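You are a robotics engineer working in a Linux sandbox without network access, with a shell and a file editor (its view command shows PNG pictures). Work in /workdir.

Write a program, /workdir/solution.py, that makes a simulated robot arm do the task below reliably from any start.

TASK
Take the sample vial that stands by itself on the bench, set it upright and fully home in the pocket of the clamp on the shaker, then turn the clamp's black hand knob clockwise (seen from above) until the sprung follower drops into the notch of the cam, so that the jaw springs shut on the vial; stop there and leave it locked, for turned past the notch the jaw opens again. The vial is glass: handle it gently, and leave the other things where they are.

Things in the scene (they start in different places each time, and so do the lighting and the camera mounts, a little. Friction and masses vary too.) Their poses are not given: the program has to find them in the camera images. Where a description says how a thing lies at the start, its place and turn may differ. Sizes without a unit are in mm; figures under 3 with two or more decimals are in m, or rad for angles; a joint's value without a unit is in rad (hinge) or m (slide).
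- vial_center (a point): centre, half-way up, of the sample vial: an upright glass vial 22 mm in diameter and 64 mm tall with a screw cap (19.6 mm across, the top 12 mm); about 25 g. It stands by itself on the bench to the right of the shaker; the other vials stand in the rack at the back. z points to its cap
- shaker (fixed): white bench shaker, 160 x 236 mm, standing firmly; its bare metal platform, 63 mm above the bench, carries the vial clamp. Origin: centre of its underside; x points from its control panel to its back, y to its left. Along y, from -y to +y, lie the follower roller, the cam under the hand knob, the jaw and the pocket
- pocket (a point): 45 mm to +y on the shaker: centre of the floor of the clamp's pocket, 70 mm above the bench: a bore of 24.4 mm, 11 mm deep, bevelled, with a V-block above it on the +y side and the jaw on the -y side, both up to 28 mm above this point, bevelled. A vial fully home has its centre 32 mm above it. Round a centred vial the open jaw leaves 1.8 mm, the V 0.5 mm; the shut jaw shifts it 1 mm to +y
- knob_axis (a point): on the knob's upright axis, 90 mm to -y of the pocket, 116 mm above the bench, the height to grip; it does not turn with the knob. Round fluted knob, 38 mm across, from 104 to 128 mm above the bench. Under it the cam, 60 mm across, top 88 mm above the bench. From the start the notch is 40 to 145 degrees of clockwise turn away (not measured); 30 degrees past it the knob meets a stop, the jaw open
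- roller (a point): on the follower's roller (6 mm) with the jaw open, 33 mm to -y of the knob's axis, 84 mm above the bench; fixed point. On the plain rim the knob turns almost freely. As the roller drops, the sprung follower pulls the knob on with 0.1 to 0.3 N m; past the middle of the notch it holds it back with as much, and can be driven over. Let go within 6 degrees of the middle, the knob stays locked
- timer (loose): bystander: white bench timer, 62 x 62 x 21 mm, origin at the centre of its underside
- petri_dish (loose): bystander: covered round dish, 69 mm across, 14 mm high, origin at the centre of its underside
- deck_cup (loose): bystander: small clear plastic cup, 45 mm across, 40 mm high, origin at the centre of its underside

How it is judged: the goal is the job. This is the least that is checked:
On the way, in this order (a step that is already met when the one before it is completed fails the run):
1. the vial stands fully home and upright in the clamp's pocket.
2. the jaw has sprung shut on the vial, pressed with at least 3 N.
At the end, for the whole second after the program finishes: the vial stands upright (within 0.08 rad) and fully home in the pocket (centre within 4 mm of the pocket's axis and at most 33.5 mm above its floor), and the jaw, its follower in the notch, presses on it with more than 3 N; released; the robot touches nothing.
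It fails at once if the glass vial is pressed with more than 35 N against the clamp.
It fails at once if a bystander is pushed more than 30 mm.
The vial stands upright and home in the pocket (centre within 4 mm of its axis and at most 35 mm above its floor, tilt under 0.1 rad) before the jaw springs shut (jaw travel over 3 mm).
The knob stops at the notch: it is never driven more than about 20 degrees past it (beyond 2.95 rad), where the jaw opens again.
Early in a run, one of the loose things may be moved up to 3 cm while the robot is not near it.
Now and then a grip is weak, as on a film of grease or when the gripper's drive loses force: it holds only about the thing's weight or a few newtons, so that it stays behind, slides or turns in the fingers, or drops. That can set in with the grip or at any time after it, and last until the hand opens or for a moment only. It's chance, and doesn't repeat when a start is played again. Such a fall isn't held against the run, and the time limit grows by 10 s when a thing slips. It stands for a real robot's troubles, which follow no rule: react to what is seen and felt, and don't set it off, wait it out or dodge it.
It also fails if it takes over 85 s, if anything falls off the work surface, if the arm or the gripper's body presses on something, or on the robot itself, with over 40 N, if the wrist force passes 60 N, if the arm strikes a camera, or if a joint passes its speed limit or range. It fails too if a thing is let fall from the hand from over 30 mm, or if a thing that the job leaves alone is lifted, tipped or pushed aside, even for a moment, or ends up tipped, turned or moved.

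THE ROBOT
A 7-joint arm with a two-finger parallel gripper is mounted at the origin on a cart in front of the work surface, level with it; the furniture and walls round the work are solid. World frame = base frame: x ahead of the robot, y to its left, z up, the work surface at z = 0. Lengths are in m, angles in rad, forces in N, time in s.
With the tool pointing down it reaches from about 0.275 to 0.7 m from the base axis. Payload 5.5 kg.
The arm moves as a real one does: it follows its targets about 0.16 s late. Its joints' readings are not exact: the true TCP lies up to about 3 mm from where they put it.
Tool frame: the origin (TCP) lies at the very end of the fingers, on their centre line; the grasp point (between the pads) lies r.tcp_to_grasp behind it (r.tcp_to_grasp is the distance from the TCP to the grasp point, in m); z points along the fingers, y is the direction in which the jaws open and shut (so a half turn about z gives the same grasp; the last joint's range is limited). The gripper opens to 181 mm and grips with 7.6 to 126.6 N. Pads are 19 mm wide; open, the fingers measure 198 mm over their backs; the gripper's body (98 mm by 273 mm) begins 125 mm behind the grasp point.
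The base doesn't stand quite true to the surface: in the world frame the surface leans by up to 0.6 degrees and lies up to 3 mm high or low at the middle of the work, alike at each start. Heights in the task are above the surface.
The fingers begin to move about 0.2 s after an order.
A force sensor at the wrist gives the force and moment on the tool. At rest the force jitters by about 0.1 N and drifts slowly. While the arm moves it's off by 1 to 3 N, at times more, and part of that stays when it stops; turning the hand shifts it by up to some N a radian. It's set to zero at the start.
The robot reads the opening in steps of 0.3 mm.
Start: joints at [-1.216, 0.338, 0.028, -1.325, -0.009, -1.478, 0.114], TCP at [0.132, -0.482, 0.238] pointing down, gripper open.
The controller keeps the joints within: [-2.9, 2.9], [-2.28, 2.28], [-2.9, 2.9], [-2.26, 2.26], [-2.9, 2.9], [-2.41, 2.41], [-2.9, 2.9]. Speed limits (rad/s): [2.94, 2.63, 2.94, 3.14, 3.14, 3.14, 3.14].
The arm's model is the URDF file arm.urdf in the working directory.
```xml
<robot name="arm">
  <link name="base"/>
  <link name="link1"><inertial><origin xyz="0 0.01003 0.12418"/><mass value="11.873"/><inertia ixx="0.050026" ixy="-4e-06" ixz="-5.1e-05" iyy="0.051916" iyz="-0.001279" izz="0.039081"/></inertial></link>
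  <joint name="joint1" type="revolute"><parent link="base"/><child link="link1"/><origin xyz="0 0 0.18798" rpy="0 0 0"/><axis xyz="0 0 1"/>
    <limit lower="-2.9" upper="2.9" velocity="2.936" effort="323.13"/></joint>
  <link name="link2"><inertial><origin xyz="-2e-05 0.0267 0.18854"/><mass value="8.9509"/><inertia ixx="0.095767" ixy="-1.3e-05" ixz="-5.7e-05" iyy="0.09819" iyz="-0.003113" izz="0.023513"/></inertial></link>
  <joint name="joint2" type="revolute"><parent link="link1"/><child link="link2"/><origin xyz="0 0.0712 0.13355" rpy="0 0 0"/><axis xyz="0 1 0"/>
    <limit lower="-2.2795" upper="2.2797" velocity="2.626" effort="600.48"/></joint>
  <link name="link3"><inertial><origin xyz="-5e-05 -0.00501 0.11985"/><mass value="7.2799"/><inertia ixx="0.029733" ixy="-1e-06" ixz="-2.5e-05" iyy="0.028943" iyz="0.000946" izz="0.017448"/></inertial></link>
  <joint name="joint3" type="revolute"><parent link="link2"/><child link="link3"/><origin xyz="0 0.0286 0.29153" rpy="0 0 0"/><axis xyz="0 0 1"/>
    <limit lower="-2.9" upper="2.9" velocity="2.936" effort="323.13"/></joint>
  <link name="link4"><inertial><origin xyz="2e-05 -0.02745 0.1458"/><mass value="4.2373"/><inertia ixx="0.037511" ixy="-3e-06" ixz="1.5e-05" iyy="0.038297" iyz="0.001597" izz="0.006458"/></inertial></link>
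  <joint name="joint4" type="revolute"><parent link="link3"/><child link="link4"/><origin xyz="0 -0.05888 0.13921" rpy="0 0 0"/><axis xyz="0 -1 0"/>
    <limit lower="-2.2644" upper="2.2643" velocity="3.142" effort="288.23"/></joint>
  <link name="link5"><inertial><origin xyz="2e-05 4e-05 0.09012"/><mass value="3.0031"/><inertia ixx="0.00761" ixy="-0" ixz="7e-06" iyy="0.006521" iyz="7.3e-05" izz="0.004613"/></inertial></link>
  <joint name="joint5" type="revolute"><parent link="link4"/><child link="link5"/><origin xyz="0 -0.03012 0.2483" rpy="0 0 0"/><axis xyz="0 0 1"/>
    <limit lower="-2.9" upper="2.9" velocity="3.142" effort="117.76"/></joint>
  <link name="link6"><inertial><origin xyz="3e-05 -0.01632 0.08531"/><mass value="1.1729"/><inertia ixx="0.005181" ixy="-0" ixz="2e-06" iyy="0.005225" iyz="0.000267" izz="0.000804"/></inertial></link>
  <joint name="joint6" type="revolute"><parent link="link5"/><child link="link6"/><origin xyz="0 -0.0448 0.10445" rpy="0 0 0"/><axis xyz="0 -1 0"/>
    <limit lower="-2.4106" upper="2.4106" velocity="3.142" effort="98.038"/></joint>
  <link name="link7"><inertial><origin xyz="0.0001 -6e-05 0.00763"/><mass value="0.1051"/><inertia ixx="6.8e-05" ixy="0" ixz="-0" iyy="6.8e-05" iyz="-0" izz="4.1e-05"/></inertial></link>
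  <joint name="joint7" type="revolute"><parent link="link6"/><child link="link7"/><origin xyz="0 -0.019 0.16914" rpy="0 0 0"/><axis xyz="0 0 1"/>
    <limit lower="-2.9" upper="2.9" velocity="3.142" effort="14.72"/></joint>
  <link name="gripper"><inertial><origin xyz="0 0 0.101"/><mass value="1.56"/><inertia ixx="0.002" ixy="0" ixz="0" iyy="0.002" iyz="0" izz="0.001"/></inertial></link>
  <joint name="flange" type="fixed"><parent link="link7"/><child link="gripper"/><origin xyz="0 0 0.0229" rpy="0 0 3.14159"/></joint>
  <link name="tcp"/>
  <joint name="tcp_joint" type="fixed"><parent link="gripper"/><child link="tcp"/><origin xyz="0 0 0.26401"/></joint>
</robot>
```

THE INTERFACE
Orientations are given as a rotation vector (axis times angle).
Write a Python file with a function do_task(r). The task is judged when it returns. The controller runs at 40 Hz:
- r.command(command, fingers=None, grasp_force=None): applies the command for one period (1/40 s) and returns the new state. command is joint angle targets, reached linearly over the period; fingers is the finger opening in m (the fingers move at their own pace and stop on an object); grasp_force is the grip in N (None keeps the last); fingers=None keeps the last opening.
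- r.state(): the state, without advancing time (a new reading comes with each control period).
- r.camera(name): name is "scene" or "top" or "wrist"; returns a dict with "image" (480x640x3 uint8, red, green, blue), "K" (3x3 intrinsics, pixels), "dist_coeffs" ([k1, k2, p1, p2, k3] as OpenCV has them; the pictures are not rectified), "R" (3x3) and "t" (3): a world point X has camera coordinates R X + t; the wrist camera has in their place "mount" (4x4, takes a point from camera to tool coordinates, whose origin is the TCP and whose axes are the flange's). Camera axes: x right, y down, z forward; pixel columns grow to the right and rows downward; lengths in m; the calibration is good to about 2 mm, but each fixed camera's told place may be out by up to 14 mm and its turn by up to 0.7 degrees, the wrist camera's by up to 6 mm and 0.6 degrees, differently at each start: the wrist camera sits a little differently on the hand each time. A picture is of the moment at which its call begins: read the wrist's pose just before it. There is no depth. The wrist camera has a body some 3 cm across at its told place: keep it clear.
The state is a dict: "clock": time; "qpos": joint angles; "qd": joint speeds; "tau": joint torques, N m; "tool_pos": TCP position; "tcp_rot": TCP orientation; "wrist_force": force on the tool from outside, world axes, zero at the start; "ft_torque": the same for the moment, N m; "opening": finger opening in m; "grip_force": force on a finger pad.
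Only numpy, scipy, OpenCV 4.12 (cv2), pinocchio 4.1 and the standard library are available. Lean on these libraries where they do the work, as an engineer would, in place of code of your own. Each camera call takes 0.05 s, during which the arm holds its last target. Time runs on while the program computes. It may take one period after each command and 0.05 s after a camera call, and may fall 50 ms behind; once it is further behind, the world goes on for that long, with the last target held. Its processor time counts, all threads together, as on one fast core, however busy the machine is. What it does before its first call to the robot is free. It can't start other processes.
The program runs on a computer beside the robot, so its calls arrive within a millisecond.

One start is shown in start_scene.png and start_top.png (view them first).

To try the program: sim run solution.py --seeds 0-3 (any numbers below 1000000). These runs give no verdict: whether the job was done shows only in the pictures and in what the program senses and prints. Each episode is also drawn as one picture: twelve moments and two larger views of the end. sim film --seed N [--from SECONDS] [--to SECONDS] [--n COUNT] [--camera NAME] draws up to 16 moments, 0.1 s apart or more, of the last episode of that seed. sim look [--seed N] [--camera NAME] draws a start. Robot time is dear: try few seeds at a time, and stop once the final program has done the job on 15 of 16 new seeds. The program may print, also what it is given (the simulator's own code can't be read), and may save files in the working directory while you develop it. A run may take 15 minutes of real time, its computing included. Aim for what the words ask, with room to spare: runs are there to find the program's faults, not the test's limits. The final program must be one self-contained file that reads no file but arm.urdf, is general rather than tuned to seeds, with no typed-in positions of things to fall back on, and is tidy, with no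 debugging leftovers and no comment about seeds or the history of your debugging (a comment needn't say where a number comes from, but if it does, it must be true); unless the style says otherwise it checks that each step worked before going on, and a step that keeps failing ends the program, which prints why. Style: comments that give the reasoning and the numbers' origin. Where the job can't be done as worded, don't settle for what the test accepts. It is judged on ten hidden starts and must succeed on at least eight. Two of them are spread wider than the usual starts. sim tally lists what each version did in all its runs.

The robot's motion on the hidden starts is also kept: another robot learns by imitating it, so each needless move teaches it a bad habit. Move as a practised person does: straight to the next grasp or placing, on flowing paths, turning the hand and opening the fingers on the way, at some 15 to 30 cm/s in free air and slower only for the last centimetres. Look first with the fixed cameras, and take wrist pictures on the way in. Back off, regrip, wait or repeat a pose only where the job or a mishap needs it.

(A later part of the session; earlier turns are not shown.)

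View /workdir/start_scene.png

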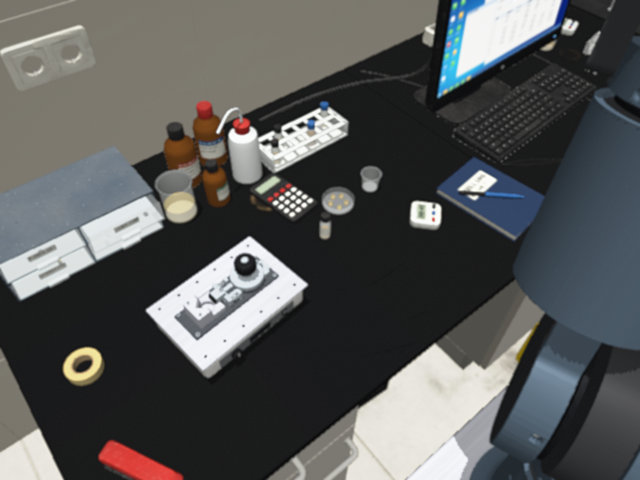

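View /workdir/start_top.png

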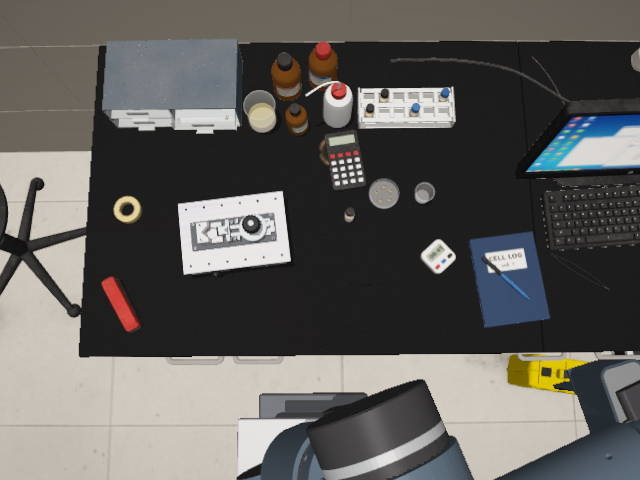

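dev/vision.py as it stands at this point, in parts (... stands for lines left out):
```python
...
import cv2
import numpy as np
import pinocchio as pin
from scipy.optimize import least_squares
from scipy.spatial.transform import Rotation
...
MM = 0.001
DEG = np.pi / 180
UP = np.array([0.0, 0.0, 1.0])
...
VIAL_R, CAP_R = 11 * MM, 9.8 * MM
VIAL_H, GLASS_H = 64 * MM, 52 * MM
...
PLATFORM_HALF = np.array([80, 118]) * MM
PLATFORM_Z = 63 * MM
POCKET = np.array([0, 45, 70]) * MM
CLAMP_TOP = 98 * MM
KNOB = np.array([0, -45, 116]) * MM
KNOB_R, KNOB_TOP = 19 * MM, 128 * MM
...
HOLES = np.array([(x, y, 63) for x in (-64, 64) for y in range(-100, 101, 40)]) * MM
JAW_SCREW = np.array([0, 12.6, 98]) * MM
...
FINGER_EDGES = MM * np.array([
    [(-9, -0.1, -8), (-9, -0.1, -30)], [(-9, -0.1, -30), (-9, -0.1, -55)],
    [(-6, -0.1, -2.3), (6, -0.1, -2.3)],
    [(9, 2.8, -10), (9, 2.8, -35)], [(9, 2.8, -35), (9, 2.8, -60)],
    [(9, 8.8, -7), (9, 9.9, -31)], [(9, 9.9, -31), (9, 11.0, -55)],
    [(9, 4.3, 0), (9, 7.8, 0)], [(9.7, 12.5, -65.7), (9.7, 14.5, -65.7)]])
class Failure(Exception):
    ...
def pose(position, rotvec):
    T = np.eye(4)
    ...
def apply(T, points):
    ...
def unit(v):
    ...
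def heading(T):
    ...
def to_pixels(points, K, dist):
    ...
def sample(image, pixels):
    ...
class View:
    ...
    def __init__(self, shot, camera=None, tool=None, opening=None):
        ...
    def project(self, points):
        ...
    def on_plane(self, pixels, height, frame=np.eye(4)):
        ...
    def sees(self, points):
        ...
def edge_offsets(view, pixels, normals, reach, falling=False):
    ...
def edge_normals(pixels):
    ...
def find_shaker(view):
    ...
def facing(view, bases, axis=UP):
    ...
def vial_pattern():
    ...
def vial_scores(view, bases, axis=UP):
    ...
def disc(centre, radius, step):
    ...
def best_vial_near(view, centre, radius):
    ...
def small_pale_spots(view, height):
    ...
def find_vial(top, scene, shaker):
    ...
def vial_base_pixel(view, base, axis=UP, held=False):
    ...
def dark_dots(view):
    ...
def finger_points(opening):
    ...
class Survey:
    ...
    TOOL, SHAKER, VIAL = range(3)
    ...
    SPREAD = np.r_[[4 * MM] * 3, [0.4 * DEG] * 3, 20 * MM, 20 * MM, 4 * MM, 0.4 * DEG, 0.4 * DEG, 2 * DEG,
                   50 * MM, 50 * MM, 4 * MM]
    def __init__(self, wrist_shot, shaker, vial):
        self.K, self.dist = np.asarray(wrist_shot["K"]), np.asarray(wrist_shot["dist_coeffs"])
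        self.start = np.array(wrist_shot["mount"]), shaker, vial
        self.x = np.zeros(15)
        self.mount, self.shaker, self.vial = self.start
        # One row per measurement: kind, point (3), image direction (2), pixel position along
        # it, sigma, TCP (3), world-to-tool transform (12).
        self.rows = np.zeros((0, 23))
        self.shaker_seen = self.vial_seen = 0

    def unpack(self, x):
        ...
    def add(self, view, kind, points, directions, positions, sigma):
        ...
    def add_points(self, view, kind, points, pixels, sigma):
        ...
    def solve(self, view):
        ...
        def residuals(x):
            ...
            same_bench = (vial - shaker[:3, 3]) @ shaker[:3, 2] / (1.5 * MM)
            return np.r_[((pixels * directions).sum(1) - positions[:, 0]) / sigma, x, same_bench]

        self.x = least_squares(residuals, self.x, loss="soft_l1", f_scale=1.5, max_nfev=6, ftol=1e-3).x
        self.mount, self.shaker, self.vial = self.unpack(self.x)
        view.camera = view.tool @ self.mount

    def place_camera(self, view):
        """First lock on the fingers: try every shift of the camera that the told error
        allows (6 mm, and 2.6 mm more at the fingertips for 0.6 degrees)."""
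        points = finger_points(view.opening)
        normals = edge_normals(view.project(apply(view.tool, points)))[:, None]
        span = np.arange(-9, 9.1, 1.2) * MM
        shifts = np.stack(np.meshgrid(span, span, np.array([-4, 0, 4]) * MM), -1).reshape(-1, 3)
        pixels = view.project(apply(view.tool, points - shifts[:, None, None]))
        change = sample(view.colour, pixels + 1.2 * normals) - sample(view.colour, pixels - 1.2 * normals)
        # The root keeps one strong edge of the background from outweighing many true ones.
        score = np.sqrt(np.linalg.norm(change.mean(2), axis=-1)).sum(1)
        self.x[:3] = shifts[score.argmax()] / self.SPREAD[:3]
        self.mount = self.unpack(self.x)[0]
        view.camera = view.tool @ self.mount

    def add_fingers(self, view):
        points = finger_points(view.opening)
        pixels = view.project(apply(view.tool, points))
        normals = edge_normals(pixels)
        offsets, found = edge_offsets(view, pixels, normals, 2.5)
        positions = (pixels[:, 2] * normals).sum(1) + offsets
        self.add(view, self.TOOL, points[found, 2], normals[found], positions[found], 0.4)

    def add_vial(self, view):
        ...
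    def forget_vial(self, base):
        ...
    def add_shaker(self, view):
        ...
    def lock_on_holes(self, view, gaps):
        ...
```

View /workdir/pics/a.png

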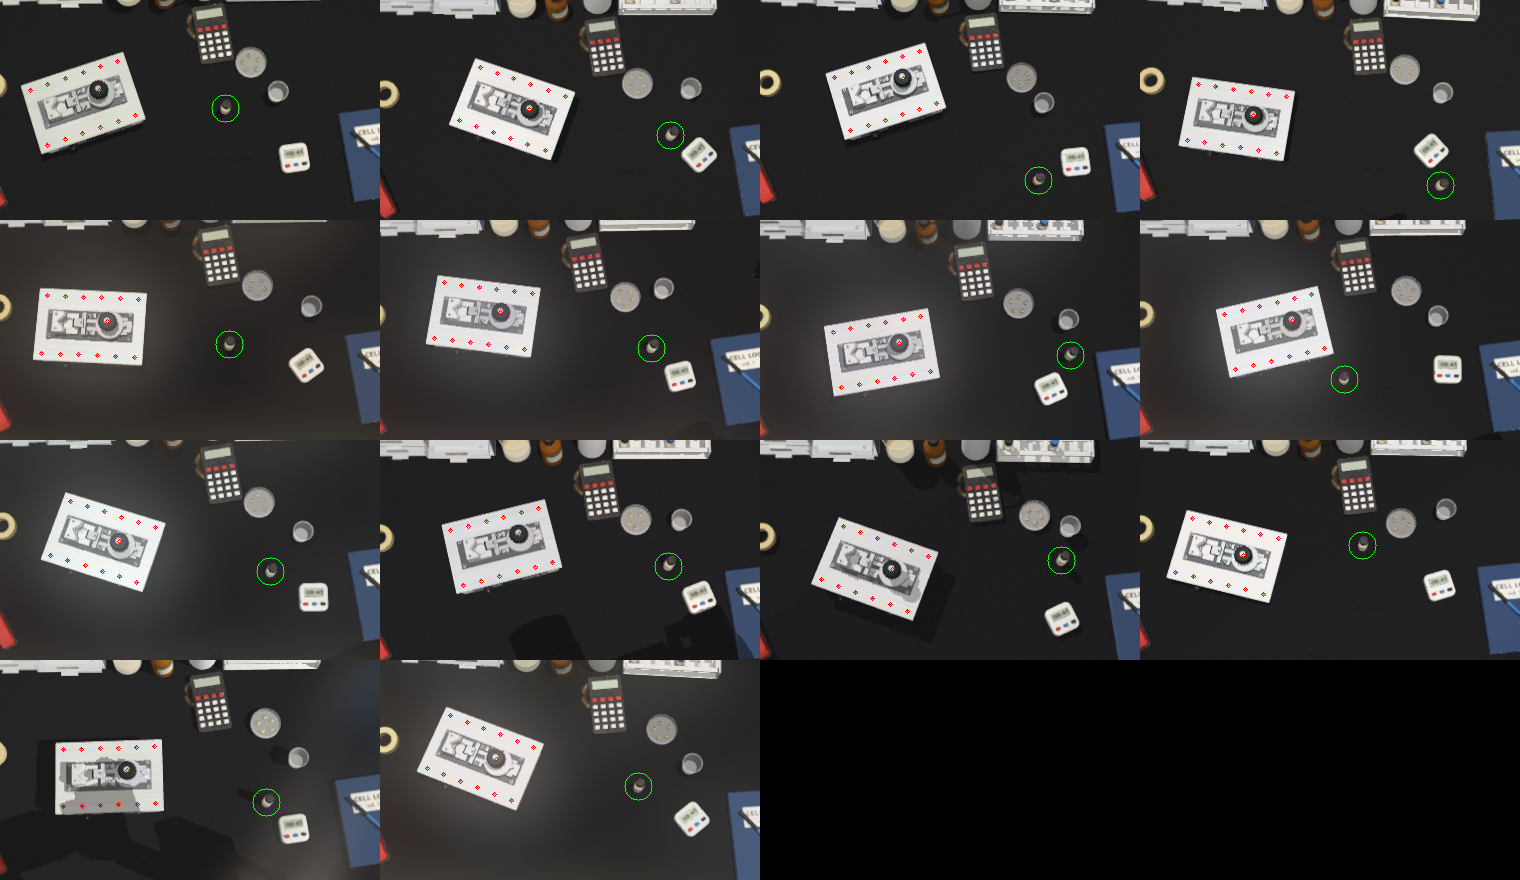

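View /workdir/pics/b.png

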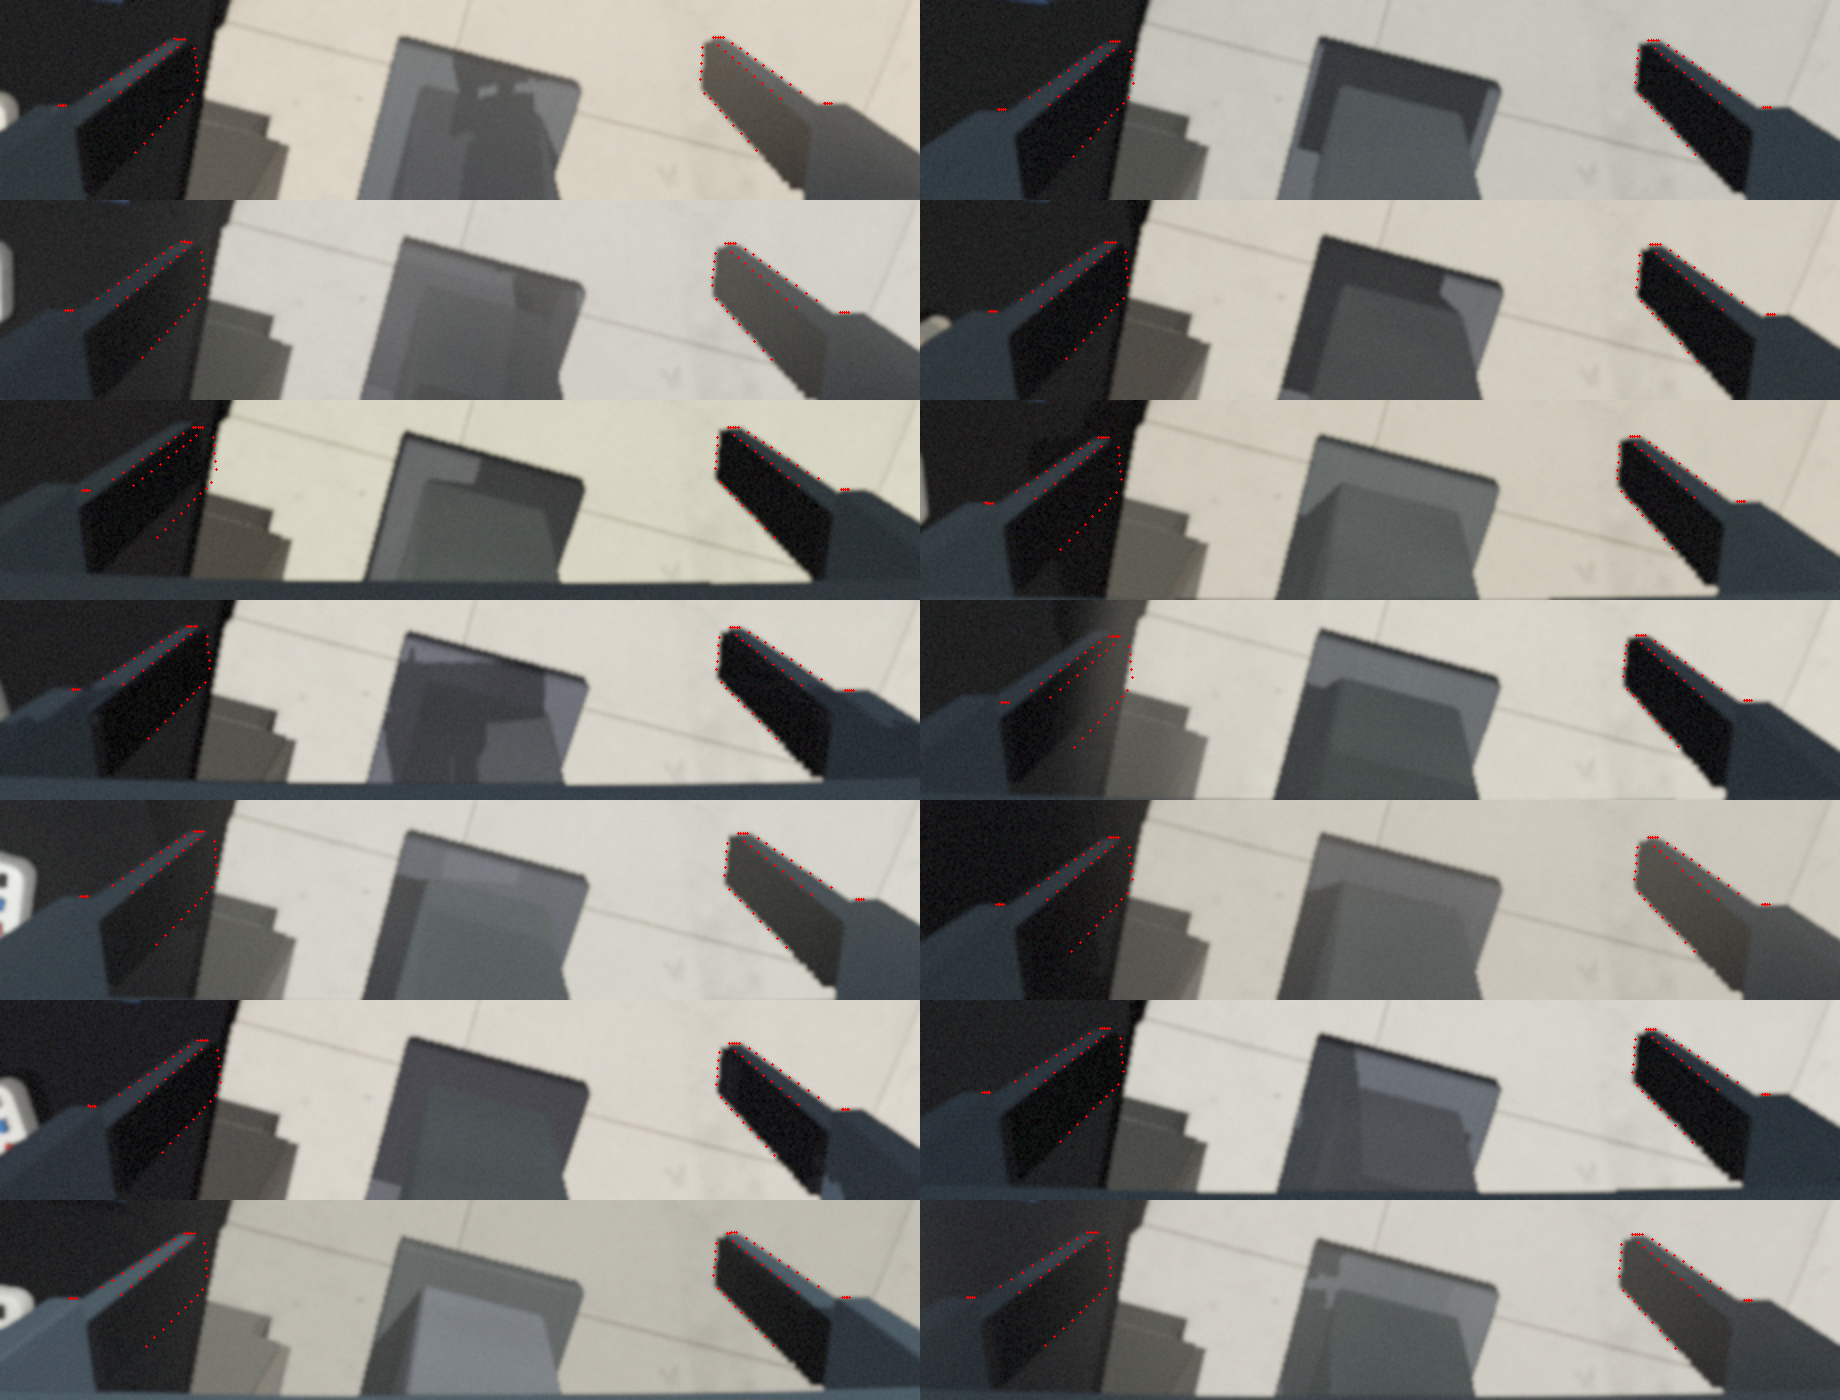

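```bash
cd /workdir; python - <<'E'
s=open('dev/vision.py').read()
s=s.replace("""        # The root keeps one strong edge of the background from outweighing many true ones.
        score = np.sqrt(np.linalg.norm(change.mean(2), axis=-1)).sum(1)
""","""        # Contrast counts only up to a finger's own against the black bench, and an edge is as
        # good as its middling sample, so a bright edge in the background cannot win.
        score = np.tanh(np.median(np.linalg.norm(change, axis=-1), axis=2) / 40).sum(1)
""").replace("np.array([-4, 0, 4]) * MM","np.arange(-5, 5.1, 2.5) * MM").replace("np.arange(-9, 9.1, 1.2)","np.arange(-8.4, 8.5, 1.2)")
open('dev/vision.py','w').write(s)
E
python dev/t1.py | head -14 | cut -c60-
```

View /workdir/pics/b.png

```text
 -9.  ] [1.2 3.6 2.5] 15 [1.19 3.67 0.24] [0.15 0.1  0.16] [23.88 16.74 34.21 18.79]
8.75   0.75] [ 2.4 -2.4  2.5] 16 [ 2.49 -1.28  0.64] [ 0.07 -0.04  0.19] [19.6  14.85 27.05 14.9 ]
 2.25 36.75] [2.4 1.2 5. ] 14 [2.33 0.46 3.07] [ 0.08  0.01 -0.16] [15.65 14.83 26.46 12.28]
 [-9.75 -4.5 ] [ 2.4 -1.2  2.5] 13 [ 3.15 -0.83  4.22] [-0.12 -0.05 -0.31] [17.85 13.79 29.42 13.77]
4.75  0.75] [-4.8  1.2  5. ] 16 [-4.5   0.79  3.21] [ 0.08 -0.08 -0.35] [17.95 14.79 29.35 13.66]
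 [2.25 0.75] [ 2.4  3.6 -2.5] 15 [ 2.15  3.14 -3.2 ] [0.09 0.21 0.14] [16.53 16.32 31.82 14.52]
7.5  -15.75] [-2.4 -1.2  0. ] 14 [-3.68 -0.82  0.99] [ 0.22 -0.07 -0.08] [20.52 14.1  28.08 14.42]
21.  -6.] [0.  3.6 0. ] 14 [ 0.38  2.71 -0.08] [-0.08  0.03 -0.45] [14.45 14.12 28.96 14.83]
0 [-21.   -7.5] [-1.2 -3.6  2.5] 15 [-0.94 -2.63  2.39] [-0.02 -0.26 -0.15] [14.3  13.54 27.68 12.42]
 [-2.25  4.5 ] [ 1.2 -1.2  0. ] 15 [ 2.18 -0.7   0.7 ] [-0.15 -0.08  0.03] [16.54 14.48 26.75 15.28]
[6.75 0.  ] [ 3.6 -2.4 -2.5] 16 [ 2.88 -1.93 -2.7 ] [ 0.27 -0.23 -0.21] [15.67 15.51 26.13 14.16]
-4.5 -9. ] [-2.4  1.2  2.5] 15 [-3.09  0.69  2.63] [ 0.18  0.02 -0.1 ] [16.32 14.58 26.03 10.17]
2.25 0.  ] [ 0.  -1.2  0. ] 15 [-1.55 -0.13  1.34] [ 0.27 -0.01  0.1 ] [15.88 13.84 27.98 14.43]
[-20.25  -3.  ] [-1.2  6.   5. ] 14 [-2.59  4.95  2.97] [ 0.49  0.16 -0.07] [16.68 14.58 27.26 12.17]
```

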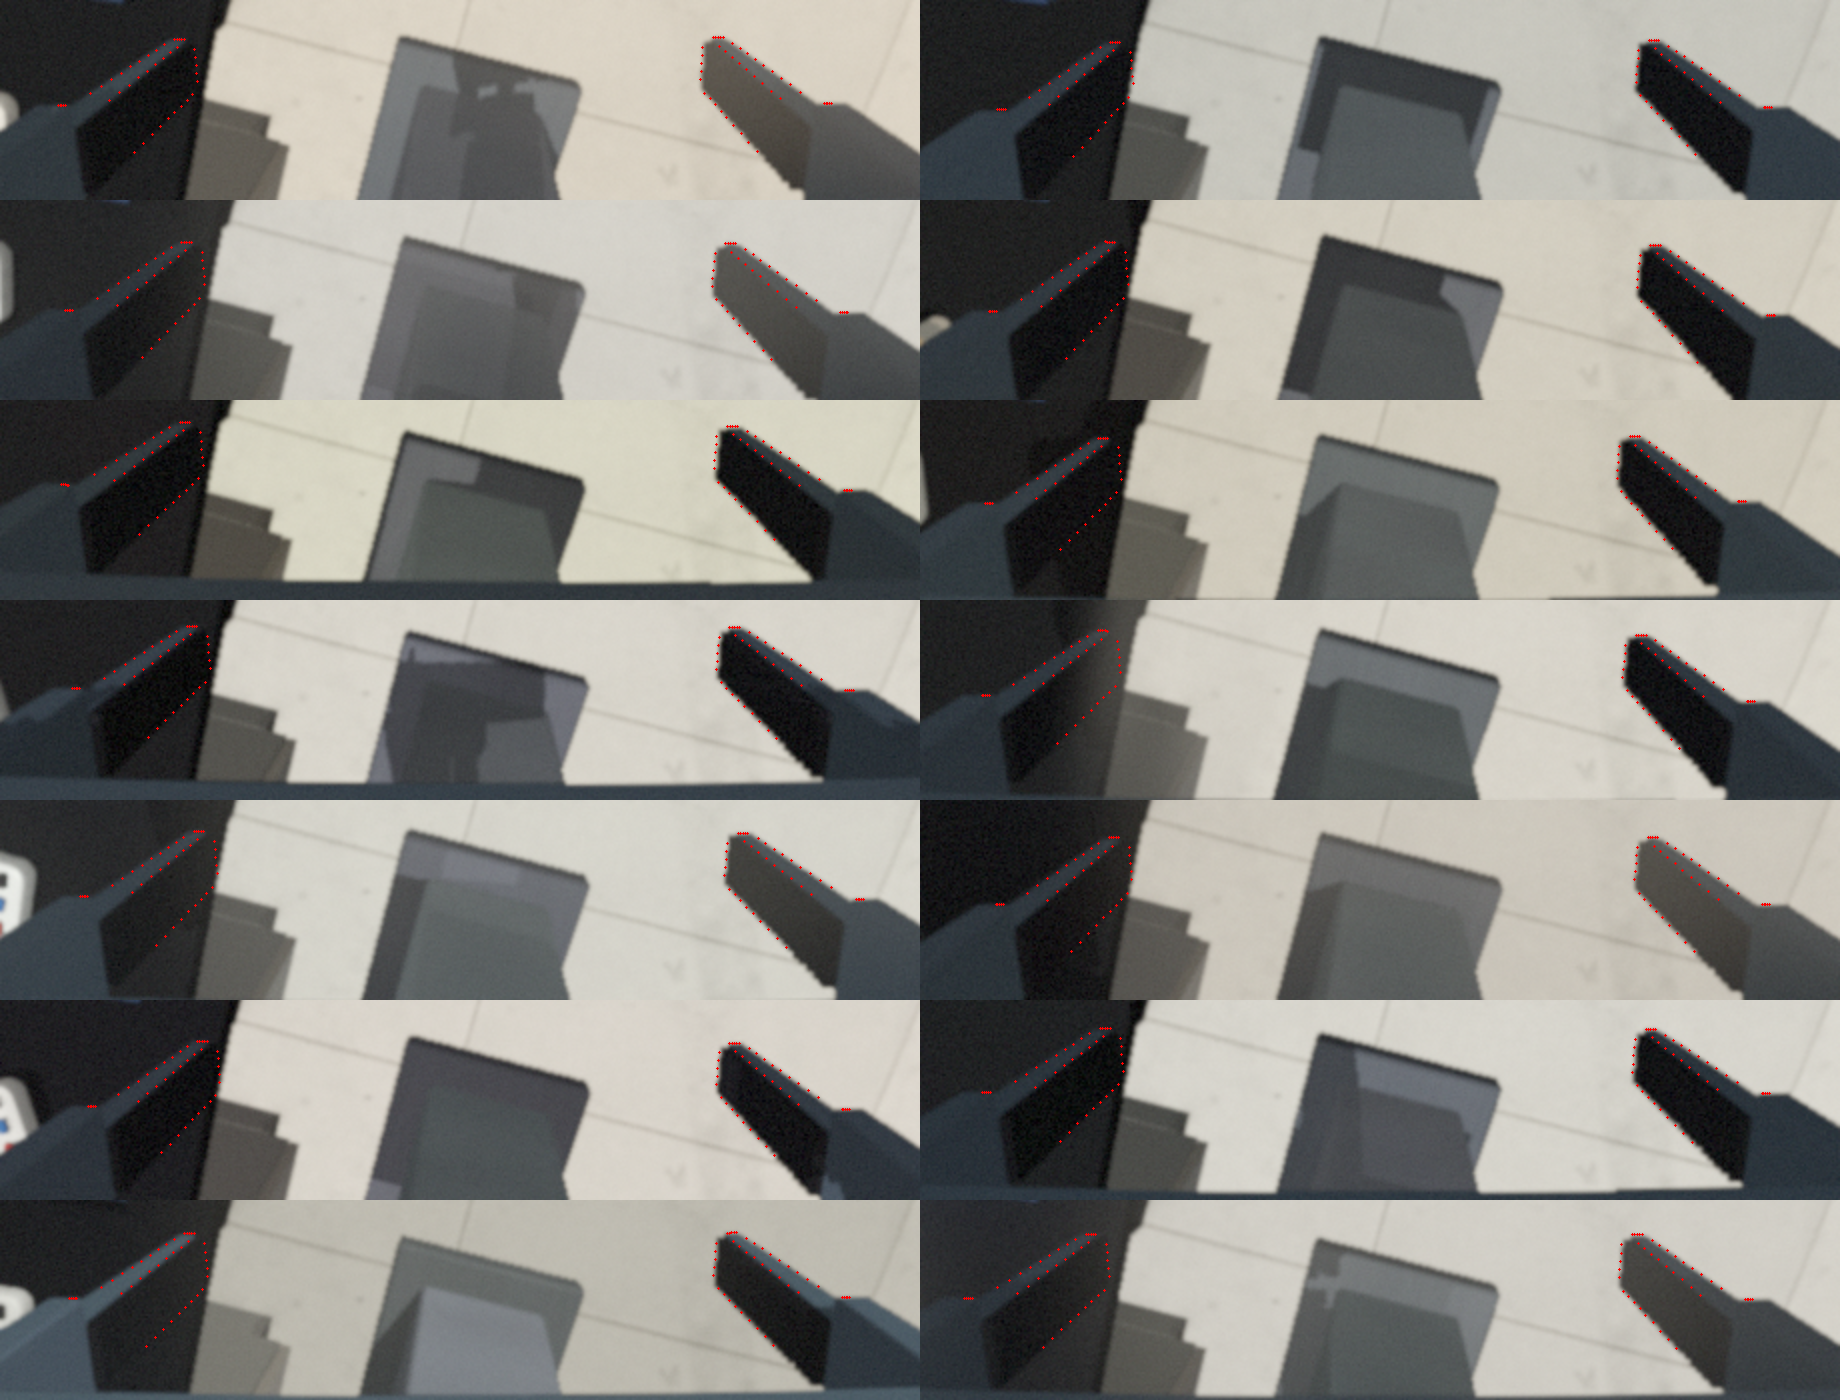

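```bash
cd /workdir; python - <<'E'
s=open('dev/vision.py').read()
a=s.index("    def place_camera"); b=s.index("    def add_fingers")
s=s[:a]+'''    def lock_on_fingers(self, view, last):
        """Find the fingers in the first pictures: try every shift of the camera that its
        told error allows (6 mm, and 2.6 mm more at the fingertips for 0.6 degrees). The
        votes of several pictures, each with another background, are summed."""
        points = finger_points(view.opening)
        normals = edge_normals(view.project(apply(view.tool, points)))[:, None]
        span = np.arange(-8.4, 8.5, 1.2) * MM
        shifts = np.stack(np.meshgrid(span, span, np.arange(-5, 5.1, 2.5) * MM), -1).reshape(-1, 3)
        pixels = view.project(apply(view.tool, points - shifts[:, None, None]))
        change = sample(view.colour, pixels + 1.2 * normals) - sample(view.colour, pixels - 1.2 * normals)
        # Contrast counts only up to a finger's own against the black bench, and an edge is as
        # good as its middling sample, so a bright edge in the background cannot win.
        votes = np.tanh(np.median(np.linalg.norm(change, axis=-1), axis=2) / 40).sum(1)
        self.first_views.append((view, votes))
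        if last:
            self.x[:3] = shifts[sum(votes for _, votes in self.first_views).argmax()] / self.SPREAD[:3]
            self.mount = self.unpack(self.x)[0]
            for earlier, _ in self.first_views:
                earlier.camera = earlier.tool @ self.mount
                self.add_fingers(earlier)
            if len(self.rows) < 20:
                raise Failure("the wrist camera does not show the fingers")
            self.solve(view)

'''+s[b:]
s=s.replace("        self.shaker_seen = self.vial_seen = 0\n","        self.shaker_seen = self.vial_seen = 0\n        self.first_views = []\n")
open('dev/vision.py','w').write(s)
E
cat > dev/motion.py <<'E'


# --------------------------------------------------------------------------- the arm

PERIOD = 1 / 40
LAG = 0.16  # the arm follows its targets this late (task)
CRUISE = 0.2  # mean speed of a move in free air
TURN_RATE = 1.1  # mean turning rate; a move's peak is 1.875 times it, under the 2.6 rad/s limit
X, Y, Z, YAW, PITCH = range(5)


def min_jerk(u):
    u = np.clip(u, 0, 1)
    return u ** 3 * (10 - 15 * u + 6 * u * u)


def hand_pose(p):
    """The tool frame for (x, y, z, yaw, pitch): pointing down, the camera's side toward
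    yaw, then swung by pitch about the line between the fingers."""
    T = pose(p[:3], p[YAW] * UP)
    T[:3, :3] = T[:3, :3] @ np.diag([1.0, -1.0, -1.0]) @ pin.exp3(np.array([0, p[PITCH], 0]))
    return T


class Arm:
    """Drives the hand along a sum of overlapping minimum-jerk strokes. A new stroke can be
    laid on top at any time, so corrections bend the path without stopping it."""

    def __init__(self, r):
        self.r = r
        self.model = pin.buildModelFromUrdf("arm.urdf")
        self.data = self.model.createData()
        self.tcp = self.model.getFrameId("tcp")
        self.state = r.state()
        self.q = np.array(self.state["qpos"])
        self.origin = np.r_[self.state["tool_pos"], heading(self.tool), 0]
        self.strokes = []  # (start time, duration, displacement)
        self.trim = np.zeros(5)
        self.fingers, self.grip = self.opening, 15.0
        self.history = [self.state]

    clock = property(lambda self: self.state["clock"])
    opening = property(lambda self: self.state["opening"])
    position = property(lambda self: np.array(self.state["tool_pos"]))
    tool = property(lambda self: pose(self.state["tool_pos"], self.state["tcp_rot"]))
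    goal = property(lambda self: self.planned(np.inf))
    arrival = property(lambda self: max([start + length for start, length, _ in self.strokes], default=0))

    def planned(self, t):
        return self.origin + sum(min_jerk((t - start) / length) * delta for start, length, delta in self.strokes)

    def recent(self, key, count):
        return np.array([state[key] for state in self.history[-count:]])

    def stroke(self, delta, duration=None, delay=0.0):
        """Add a displacement; returns the time at which it ends."""
        delta = np.r_[delta, np.zeros(5 - len(delta))]
        duration = duration or self.duration(delta)
        self.strokes.append((self.clock + delay, duration, delta))
        return self.clock + delay + duration

    @staticmethod
    def duration(delta):
        length = np.linalg.norm(delta[:3])
        # Short moves are bounded by acceleration (about 1 m/s^2) rather than by speed.
        return max(length / CRUISE, 2.4 * np.sqrt(length), np.abs(delta[3:]).max(initial=0) / TURN_RATE, 0.3)

    def aim(self, goal, duration=None, delay=0.0):
        """Add the stroke that makes the path end at goal (its first coordinates)."""
        return self.stroke(goal - self.goal[:len(goal)], duration, delay)

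    def halt(self):
        """Drop the strokes and stay at the present target."""
        self.origin, self.strokes = self.planned(self.clock), []

    def joints_for(self, T):
        """Inverse kinematics from the last target. The spare freedom keeps joint 3 near
        zero, that is the elbow up."""
        q = self.q.copy()
        for _ in range(3):
            J = pin.computeFrameJacobian(self.model, self.data, q, self.tcp, pin.LOCAL_WORLD_ALIGNED)
            now = pin.updateFramePlacement(self.model, self.data, self.tcp)
            error = np.r_[T[:3, 3] - now.translation, pin.log3(T[:3, :3] @ now.rotation.T)]
            free = [0, 1, 3, 4, 5, 6]
            q[free] += np.linalg.solve(J[:, free].T @ J[:, free] + 1e-6 * np.eye(6), J[:, free].T @ error)
        return q

    def step(self, lead=0.0):
        q = self.joints_for(hand_pose(self.planned(self.r.state()["clock"] + PERIOD + lead) + self.trim))
        if np.any(np.abs(q) > self.model.upperPositionLimit - 0.02):
            raise Failure("the hand cannot reach its goal within the joints' ranges")
        self.q = q
        self.state = self.r.command(q, fingers=self.fingers, grasp_force=self.grip)
        self.history.append(self.state)

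    def run_until(self, t):
        while self.clock < t:
            self.step()

    def centre(self):
        """Joint friction leaves the hand up to 1 mm beside its path (measured); integrate
        that away. 3 /s is well damped for a loop with the arm's lag."""
        miss = self.planned(self.clock - LAG)[:2] - self.position[:2]
        self.trim[:2] = np.clip(self.trim[:2] + 3 * PERIOD * miss, -3 * MM, 3 * MM)

    def picture(self, mount):
        """A wrist picture. The target stands still for two periods while it is taken, so
        it is first sent one period ahead, which keeps the motion even."""
        self.step(lead=PERIOD)
        tool = self.tool
        view = View(self.r.camera("wrist"), tool @ mount, tool, self.opening)
        self.state = self.r.state()
        return view


# --------------------------------------------------------------------------- the job

# The fingertips take the vial 35 mm above its base: 17 mm of pad on the glass, and 7 mm
# clear of the clamp when it is home.
GRIP_HEIGHT = 35 * MM
# 12 N holds the 0.25 N vial easily, yet lets it slide in the pads before it could be
# pressed on the clamp with the forbidden 35 N.
VIAL_GRIP = 12.0
KNOB_GRIP = 30.0
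VIAL_OPENING, KNOB_OPENING = 44 * MM, 54 * MM
# Midway between the V (0.5 mm away) and the far side of the bore (1.2 mm away).
SEAT = POCKET + (0, -0.3 * MM, 0)


class Job:
    def __init__(self, r):
        self.r = r
        self.arm = Arm(r)
        top, scene = View(r.camera("top")), View(r.camera("scene"))
        shaker = find_shaker(top)
        vial = find_vial(top, scene, shaker)
        shot = r.camera("wrist")
        self.survey = Survey(shot, shaker, vial)
        self.survey.lock_on_fingers(View(shot, self.arm.tool @ self.survey.mount, self.arm.tool, self.arm.opening), False)
        self.arm.state = r.state()
        self.next_look = 0.0
        self.held = None  # the held vial's base in the wrist camera's frame

    @property
    def clamp_yaw(self):
        """The camera on the shaker's +y side. The fingers then open across the clamp, and
        joint 7 has room for the whole turn of the knob."""
        return heading(self.survey.shaker) + np.pi / 2

    def on_shaker(self, point):
        return apply(self.survey.shaker, point)

    def look(self, vial=False):
        """Take a wrist picture and update the survey with it."""
        arm, survey = self.arm, self.survey
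        view = arm.picture(survey.mount)
        if self.held is None and np.ptp(arm.recent("opening", 4)) < 0.4 * MM:
            survey.add_fingers(view)
        view.shows_vial = vial and survey.add_vial(view)
        survey.add_shaker(view)
        survey.solve(view)
        self.next_look = arm.clock + 0.25
        print('look', round(arm.clock,2), view.shows_vial, survey.shaker_seen, survey.x[:3]*4, survey.x[3:6]*.4, survey.shaker[:3,3]*1e3, survey.vial*1e3) #DBG
        return view

    def fetch(self):
        arm, survey = self.arm, self.survey
        hover = np.r_[survey.vial + (VIAL_H + 45 * MM) * UP, self.clamp_yaw]
        end = arm.aim(hover)
        start = arm.clock
        for delay in (0.35, 0.7):
            arm.run_until(start + delay)
            survey.lock_on_fingers(arm.picture(survey.mount), last=delay == 0.7)
        arm.fingers = VIAL_OPENING
        arm.run_until(start + 0.5 * (end - start))
        self.close_in(end)

    def close_in(self, end):
        arm, survey = self.arm, self.survey
        descending = False
        while True:
            if arm.clock >= self.next_look and arm.position[2] > GRIP_HEIGHT + 12 * MM:
                if self.look(vial=True).shows_vial:
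                    miss = survey.vial[:2] - arm.goal[:2]
                    end = max(end, arm.stroke(miss, max(end - arm.clock, arm.duration(miss))))
            arm.step()
            if not descending and arm.clock > end - 0.35 and survey.vial_seen >= 2:
                descending = True
                arm.stroke([0, 0, survey.vial[2] + GRIP_HEIGHT - arm.goal[Z]], 1.0)
            if descending and arm.clock > end + LAG - 0.3:
                arm.centre()
            if descending and arm.clock > arm.arrival - 0.1:
                break
            if not descending and arm.clock > end + 1.5:
                raise Failure("the wrist camera does not find the vial")
        self.shut_on(2 * VIAL_R, VIAL_GRIP)
        view = arm.picture(survey.mount)
        pixel = vial_base_pixel(view, survey.vial, held=True)
        base = view.on_plane(pixel, survey.vial[2])[0]
        self.held = apply(np.linalg.inv(view.camera), base)
        print('held', apply(np.linalg.inv(view.tool), base)*1e3, apply(np.linalg.inv(view.tool), survey.vial)*1e3, arm.opening) #DBG

    def shut_on(self, width, grip):
        arm = self.arm
        arm.grip = grip
        deadline = arm.clock + 1.5
        while arm.clock < deadline:
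            arm.fingers = max(arm.fingers - (0.2 if arm.fingers > width + 8 * MM else 0.06) * PERIOD, 0)
            arm.step()
            if arm.state["grip_force"] > 0.6 * grip and np.ptp(arm.recent("opening", 3)) < 0.2 * MM:
                break
        arm.fingers = 0.0
        return abs(arm.opening - width) < 2.5 * MM

    def hand_for(self, base):
        """The TCP position that puts the held vial's base at a point."""
        hand = hand_pose(self.arm.goal)
        return base - hand[:3, :3] @ apply(self.survey.mount, self.held)

    def carry(self):
        arm = self.arm
        arm.trim[:] = 0
        rise = KNOB_TOP + 25 * MM
        arm.stroke([0, 0, rise], 1.1)
        above = self.hand_for(self.on_shaker(SEAT + 34 * MM * UP))
        delta = np.r_[above[:2] - arm.goal[:2], 0, self.clamp_yaw - arm.goal[YAW]]
        end = arm.stroke(delta, delay=0.5)
        arm.stroke([0, 0, above[2] - arm.goal[Z]], 0.8, end - 0.45 - arm.clock)
        while arm.clock < arm.arrival - 0.1:
            if arm.clock >= self.next_look:
                self.look()
                above = self.hand_for(self.on_shaker(SEAT + 34 * MM * UP))
                arm.aim(above, max(end - arm.clock, 0.3))  if arm.clock < end + 0.1 else None
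            arm.step()
            if arm.clock > end:
                arm.centre()

    def seat(self):
        arm = self.arm
        home = self.hand_for(self.on_shaker(SEAT))
        arm.aim(home + 2 * MM * UP, 1.3)
        arm.run_until(arm.clock + 0.15)
        zero = arm.recent("wrist_force", 6).mean(0)
        while True:
            arm.centre()
            if arm.clock > arm.arrival - 0.3:
                arm.origin[Z] -= 0.006 * PERIOD
            arm.step()
            force = arm.recent("wrist_force", 2).mean(0) - zero
            if force[2] > 3 or arm.position[2] < home[2] - 4 * MM or np.linalg.norm(force[:2]) > 12:
                break
        arm.halt()
        arm.origin[Z] = arm.position[2]
        print('seat', arm.clock, (arm.position - home) * 1e3, force) #DBG

    def lock(self):
        arm = self.arm
        arm.fingers, self.held = KNOB_OPENING, None
        while arm.opening < 2 * VIAL_R + 6 * MM:
            arm.step()
        knob = self.on_shaker(KNOB - 7 * MM * UP)
        end = arm.aim(np.r_[knob, self.clamp_yaw])
        arm.run_until(end - 0.4)
        self.look()
        arm.aim(self.on_shaker(KNOB - 7 * MM * UP), 0.3)
        arm.run_until(end)
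        while arm.clock < end + 0.15:
            arm.centre()
            arm.step()
        zero = arm.recent("ft_torque", 8).mean(0)[2]
        self.shut_on(2 * KNOB_R, KNOB_GRIP)
        start, rate = arm.origin[YAW], 0
        pulled = False
        while start - arm.origin[YAW] < 160 * DEG:
            rate = min(rate + 2 * PERIOD, (12 if pulled else 35) * DEG)
            arm.origin[YAW] -= rate * PERIOD
            arm.step()
            torque = arm.recent("ft_torque", 2).mean(0)[2] - zero
            pulled |= torque < -0.05
            if torque > 0.1:
                break
        arm.halt()
        arm.origin[YAW] = heading(arm.tool)
        print('turn', arm.clock, torque, pulled) #DBG
        self.look()
        arm.fingers = 80 * MM
        arm.run_until(arm.clock + 0.3)
        end = arm.stroke([0, 0, 0.07])
        while arm.clock < end + LAG:
            if arm.clock >= self.next_look:
                view = self.look()
                p = view.on_plane(dark_dots(view), .098, self.survey.shaker) * 1000; print('   ', p[np.linalg.norm(p - JAW_SCREW * 1000, axis=1) < 8]) #DBG
            arm.step()


def do_task(r):
    try:
        job = Job(r)
        job.fetch()
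        job.carry()
        job.seat()
        job.lock()
    except Failure as why:
        print(f"Stopped: {why}.")
E
cat > dev/wrap.py <<'E'


_do_task = do_task
class _Rec:
    def __init__(s, r): s.r=r; s.log=[]; s.shots=[]; s.tcp_to_grasp=r.tcp_to_grasp
    def state(s): return s.r.state()
    def command(s,q,fingers=None,grasp_force=None):
        st=s.r.command(q,fingers=fingers,grasp_force=grasp_force); s.log.append((np.array(q),fingers,st)); return st
    def camera(s,n):
        st=s.r.state(); c=s.r.camera(n); s.shots.append((n,st,c)); return c
def do_task(r):
    import pickle,hashlib,traceback,io,contextlib
    np.set_printoptions(precision=2,suppress=True,linewidth=160)
    R=_Rec(r); out=io.StringIO()
    try:
        with contextlib.redirect_stdout(out): _do_task(R)
    except Exception: out.write(traceback.format_exc())
    finally:
        k=hashlib.md5(R.shots[0][2]['t'].tobytes()).hexdigest()[:5]
        open('/workdir/data/run_%s.txt'%k,'w').write(out.getvalue())
        print(k); print('\n'.join(l for l in out.getvalue().splitlines() if not l.startswith('look')))
        pickle.dump((R.shots,R.log),open('/workdir/data/run_%s.pkl'%k,'wb'))
E
cat > dev/mk.sh <<'E'
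cd /workdir; cat dev/vision.py dev/motion.py dev/wrap.py > dev/run.py; cat dev/vision.py dev/motion.py | grep -v '#DBG' > solution.py
E
sh dev/mk.sh; sim run dev/run.py --seeds 0-1; cat data/run_*.txt | grep look
```

```text
seed 0: ran (13.1 s)
  peaks (forces smoothed over 0.04 s; joint_speed as a share of its limit): {'wrist_N': 19.42, 'joint_speed': 0.41}
  printed:
    91828
    held [ 2.57  0.03 34.08] [ 2.14  1.15 34.08] 0.020672000000000003
    seat 8.65 [0.1  0.05 1.95] [-0.66 -0.02  9.03]
    turn 10.6 0.1229083398981605 False
        [[ 0.1  12.43 98.  ]]
        [[ 0.17 12.43 98.  ]]
        [[ 0.09 12.4  98.  ]]
seed 1: ran (13.0 s)
  peaks (forces smoothed over 0.04 s; joint_speed as a share of its limit): {'wrist_N': 17.77, 'joint_speed': 0.43}
  printed:
    88e02
    held [ 0.83  0.32 35.91] [-0.06  0.67 35.92] 0.020672000000000003
    seat 8.55 [ 0.59 -0.96  0.83] [0.12 0.43 3.82]
    turn 10.525 0.12384688240265168 False
        [[-0.09 12.51 98.  ]]
        [[-0.05 12.44 98.  ]]
        [[ 0.03 12.44 98.  ]]
seed 0 drawn, picture: /workdir/pics/film_17_0.png
seed 1 drawn, picture: /workdir/pics/film_17_1.png
2 run
look 1.7 False 0 [1.07 3.91 0.28] [0.18 0.06 0.18] [553.58 219.68   0.  ] [547.92 -92.49   0.  ]
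look 2.02 True 0 [1.07 3.92 0.28] [0.18 0.06 0.18] [553.58 219.68  -0.  ] [ 558.29 -108.77   -0.  ]
look 2.35 False 0 [1.07 4.14 0.35] [0.18 0.01 0.19] [553.58 219.68  -0.  ] [ 558.32 -108.77   -0.  ]
look 2.67 True 0 [1.07 4.11 0.41] [0.18 0.02 0.19] [553.58 219.68   0.02] [ 558.26 -109.67    0.12]
look 3.0 True 0 [1.02 3.99 0.42] [0.2  0.04 0.18] [553.58 219.69   0.56] [ 558.33 -109.44    0.82]
look 3.33 True 0 [1.04 4.02 0.44] [0.2  0.04 0.18] [553.58 219.69   0.37] [ 558.31 -109.36    0.55]
look 3.65 True 0 [1.04 4.1  0.38] [0.2  0.02 0.18] [553.58 219.69  -0.35] [ 558.2  -109.23   -0.52]
look 4.53 False 0 [1.04 4.1  0.39] [0.2  0.02 0.18] [553.58 219.69  -0.37] [ 558.19 -109.19   -0.55]
look 4.85 False 0 [1.04 4.1  0.39] [0.2  0.02 0.18] [553.58 219.69  -0.36] [ 558.19 -109.19   -0.52]
look 5.17 False 0 [1.04 4.09 0.39] [0.2  0.02 0.18] [553.58 219.68  -0.07] [ 558.27 -109.36   -0.11]
look 5.5 False 0 [1.08 4.07 0.39] [0.19 0.03 0.18] [553.58 219.69   0.19] [ 558.26 -109.33    0.29]
look 5.83 False 1 [1.07 4.01 0.39] [0.19 0.04 0.18] [567.22 204.31  -2.77] [ 558.34 -109.42   -0.68]
look 6.15 False 2 [1.08 4.03 0.39] [0.19 0.04 0.18] [567.25 204.71  -2.77] [ 558.32 -109.34   -0.69]
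look 6.47 False 3 [1.   4.01 0.38] [0.21 0.04 0.18] [567.39 205.18  -2.77] [ 558.38 -109.39   -1.42]
look 6.8 False 4 [0.98 3.96 0.37] [0.22 0.05 0.17] [567.31 205.29  -2.72] [ 558.37 -109.33   -1.26]
look 7.12 False 5 [0.77 4.08 0.33] [0.27 0.02 0.17] [567.07 205.43  -2.67] [ 558.27 -109.16   -1.01]
look 9.22 False 6 [0.59 4.31 0.27] [ 0.32 -0.03  0.17] [566.71 205.62  -2.63] [ 558.18 -109.07   -1.16]
look 10.6 False 7 [0.62 4.25 0.28] [ 0.32 -0.02  0.17] [566.71 205.58  -2.57] [ 558.2  -109.09   -1.2 ]
look 10.97 False 8 [0.62 4.28 0.28] [ 0.32 -0.03  0.17] [566.67 205.59  -2.55] [ 558.19 -109.1    -1.24]
look 11.3 False 9 [0.59 4.28 0.26] [ 0.33 -0.03  0.17] [566.67 205.62  -2.55] [ 558.2  -109.09   -1.27]
look 11.62 False 10 [0.47 4.4  0.23] [ 0.36 -0.05  0.17] [566.65 205.63  -2.61] [ 558.14 -109.03   -1.28]
look 1.45 True 0 [ 2.3  -1.94  1.12] [0.1  0.15 0.23] [582.88 121.35   0.  ] [ 526.57 -229.69   -0.  ]
look 1.77 False 0 [ 2.29 -1.94  1.13] [0.1  0.15 0.23] [582.88 121.35  -0.  ] [ 526.85 -229.68   -0.  ]
look 2.1 False 0 [ 2.26 -2.    1.26] [0.11 0.18 0.24] [582.88 121.35  -0.  ] [ 526.79 -229.89   -0.  ]
look 2.42 False 0 [ 2.21 -2.    1.35] [0.12 0.18 0.25] [582.88 121.35  -0.  ] [ 526.83 -230.01   -0.  ]
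look 2.75 False 0 [ 2.15 -2.04  1.38] [0.14 0.19 0.25] [582.88 121.35  -0.  ] [ 526.88 -230.11   -0.  ]
look 3.08 True 0 [ 2.16 -2.04  1.39] [0.14 0.19 0.25] [582.88 121.35  -0.  ] [ 525.26 -232.28    0.01]
look 3.4 False 0 [ 2.17 -2.09  1.44] [0.14 0.21 0.26] [582.88 121.35   0.01] [ 525.6  -231.45    0.09]
look 3.73 True 0 [ 2.17 -2.3   1.45] [0.14 0.26 0.26] [582.88 121.37   0.75] [ 525.81 -231.22    1.14]
look 4.67 False 0 [ 2.17 -2.3   1.45] [0.14 0.26 0.26] [582.88 121.37   0.72] [ 525.81 -231.21    1.1 ]
look 5.0 False 0 [ 2.17 -2.3   1.45] [0.14 0.26 0.26] [582.88 121.37   0.73] [ 525.81 -231.21    1.11]
look 5.33 False 0 [ 2.17 -2.3   1.45] [0.14 0.26 0.26] [582.88 121.37   0.77] [ 525.81 -231.22    1.18]
look 5.65 False 0 [ 2.18 -2.3   1.45] [0.14 0.26 0.26] [582.88 121.37   0.8 ] [ 525.81 -231.23    1.22]
look 5.97 False 1 [ 2.18 -2.23  1.29] [0.15 0.25 0.27] [576.17 122.1    0.27] [ 525.82 -231.19    1.2 ]
look 6.3 False 2 [ 2.11 -2.35  1.43] [0.16 0.27 0.26] [575.84 123.    -2.6 ] [ 525.79 -231.58   -0.99]
look 6.62 False 3 [ 2.05 -2.34  1.42] [0.17 0.27 0.26] [575.9  123.48  -2.57] [ 525.84 -231.55   -1.32]
look 6.95 False 4 [ 2.07 -2.4   1.43] [0.17 0.28 0.25] [575.83 123.55  -2.78] [ 525.87 -231.51   -1.17]
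look 7.28 False 5 [ 1.93 -2.18  1.42] [0.2  0.23 0.24] [575.82 123.73  -2.59] [ 525.85 -231.32   -0.78]
look 9.32 False 6 [ 1.89 -1.71  1.35] [0.22 0.11 0.25] [575.41 123.95  -2.48] [ 525.69 -231.21   -0.87]
look 10.68 False 7 [ 1.92 -1.8   1.31] [0.21 0.14 0.25] [575.43 123.84  -2.35] [ 525.7  -231.26   -0.72]
look 11.07 False 8 [ 1.92 -1.78  1.31] [0.21 0.13 0.25] [575.41 123.84  -2.33] [ 525.69 -231.25   -0.69]
look 11.4 False 9 [ 1.94 -1.79  1.28] [0.2  0.14 0.25] [575.44 123.8   -2.28] [ 525.7  -231.25   -0.59]
look 11.72 False 10 [ 1.9  -1.65  1.24] [0.22 0.1  0.25] [575.37 123.83  -2.29] [ 525.67 -231.19   -0.65]
```

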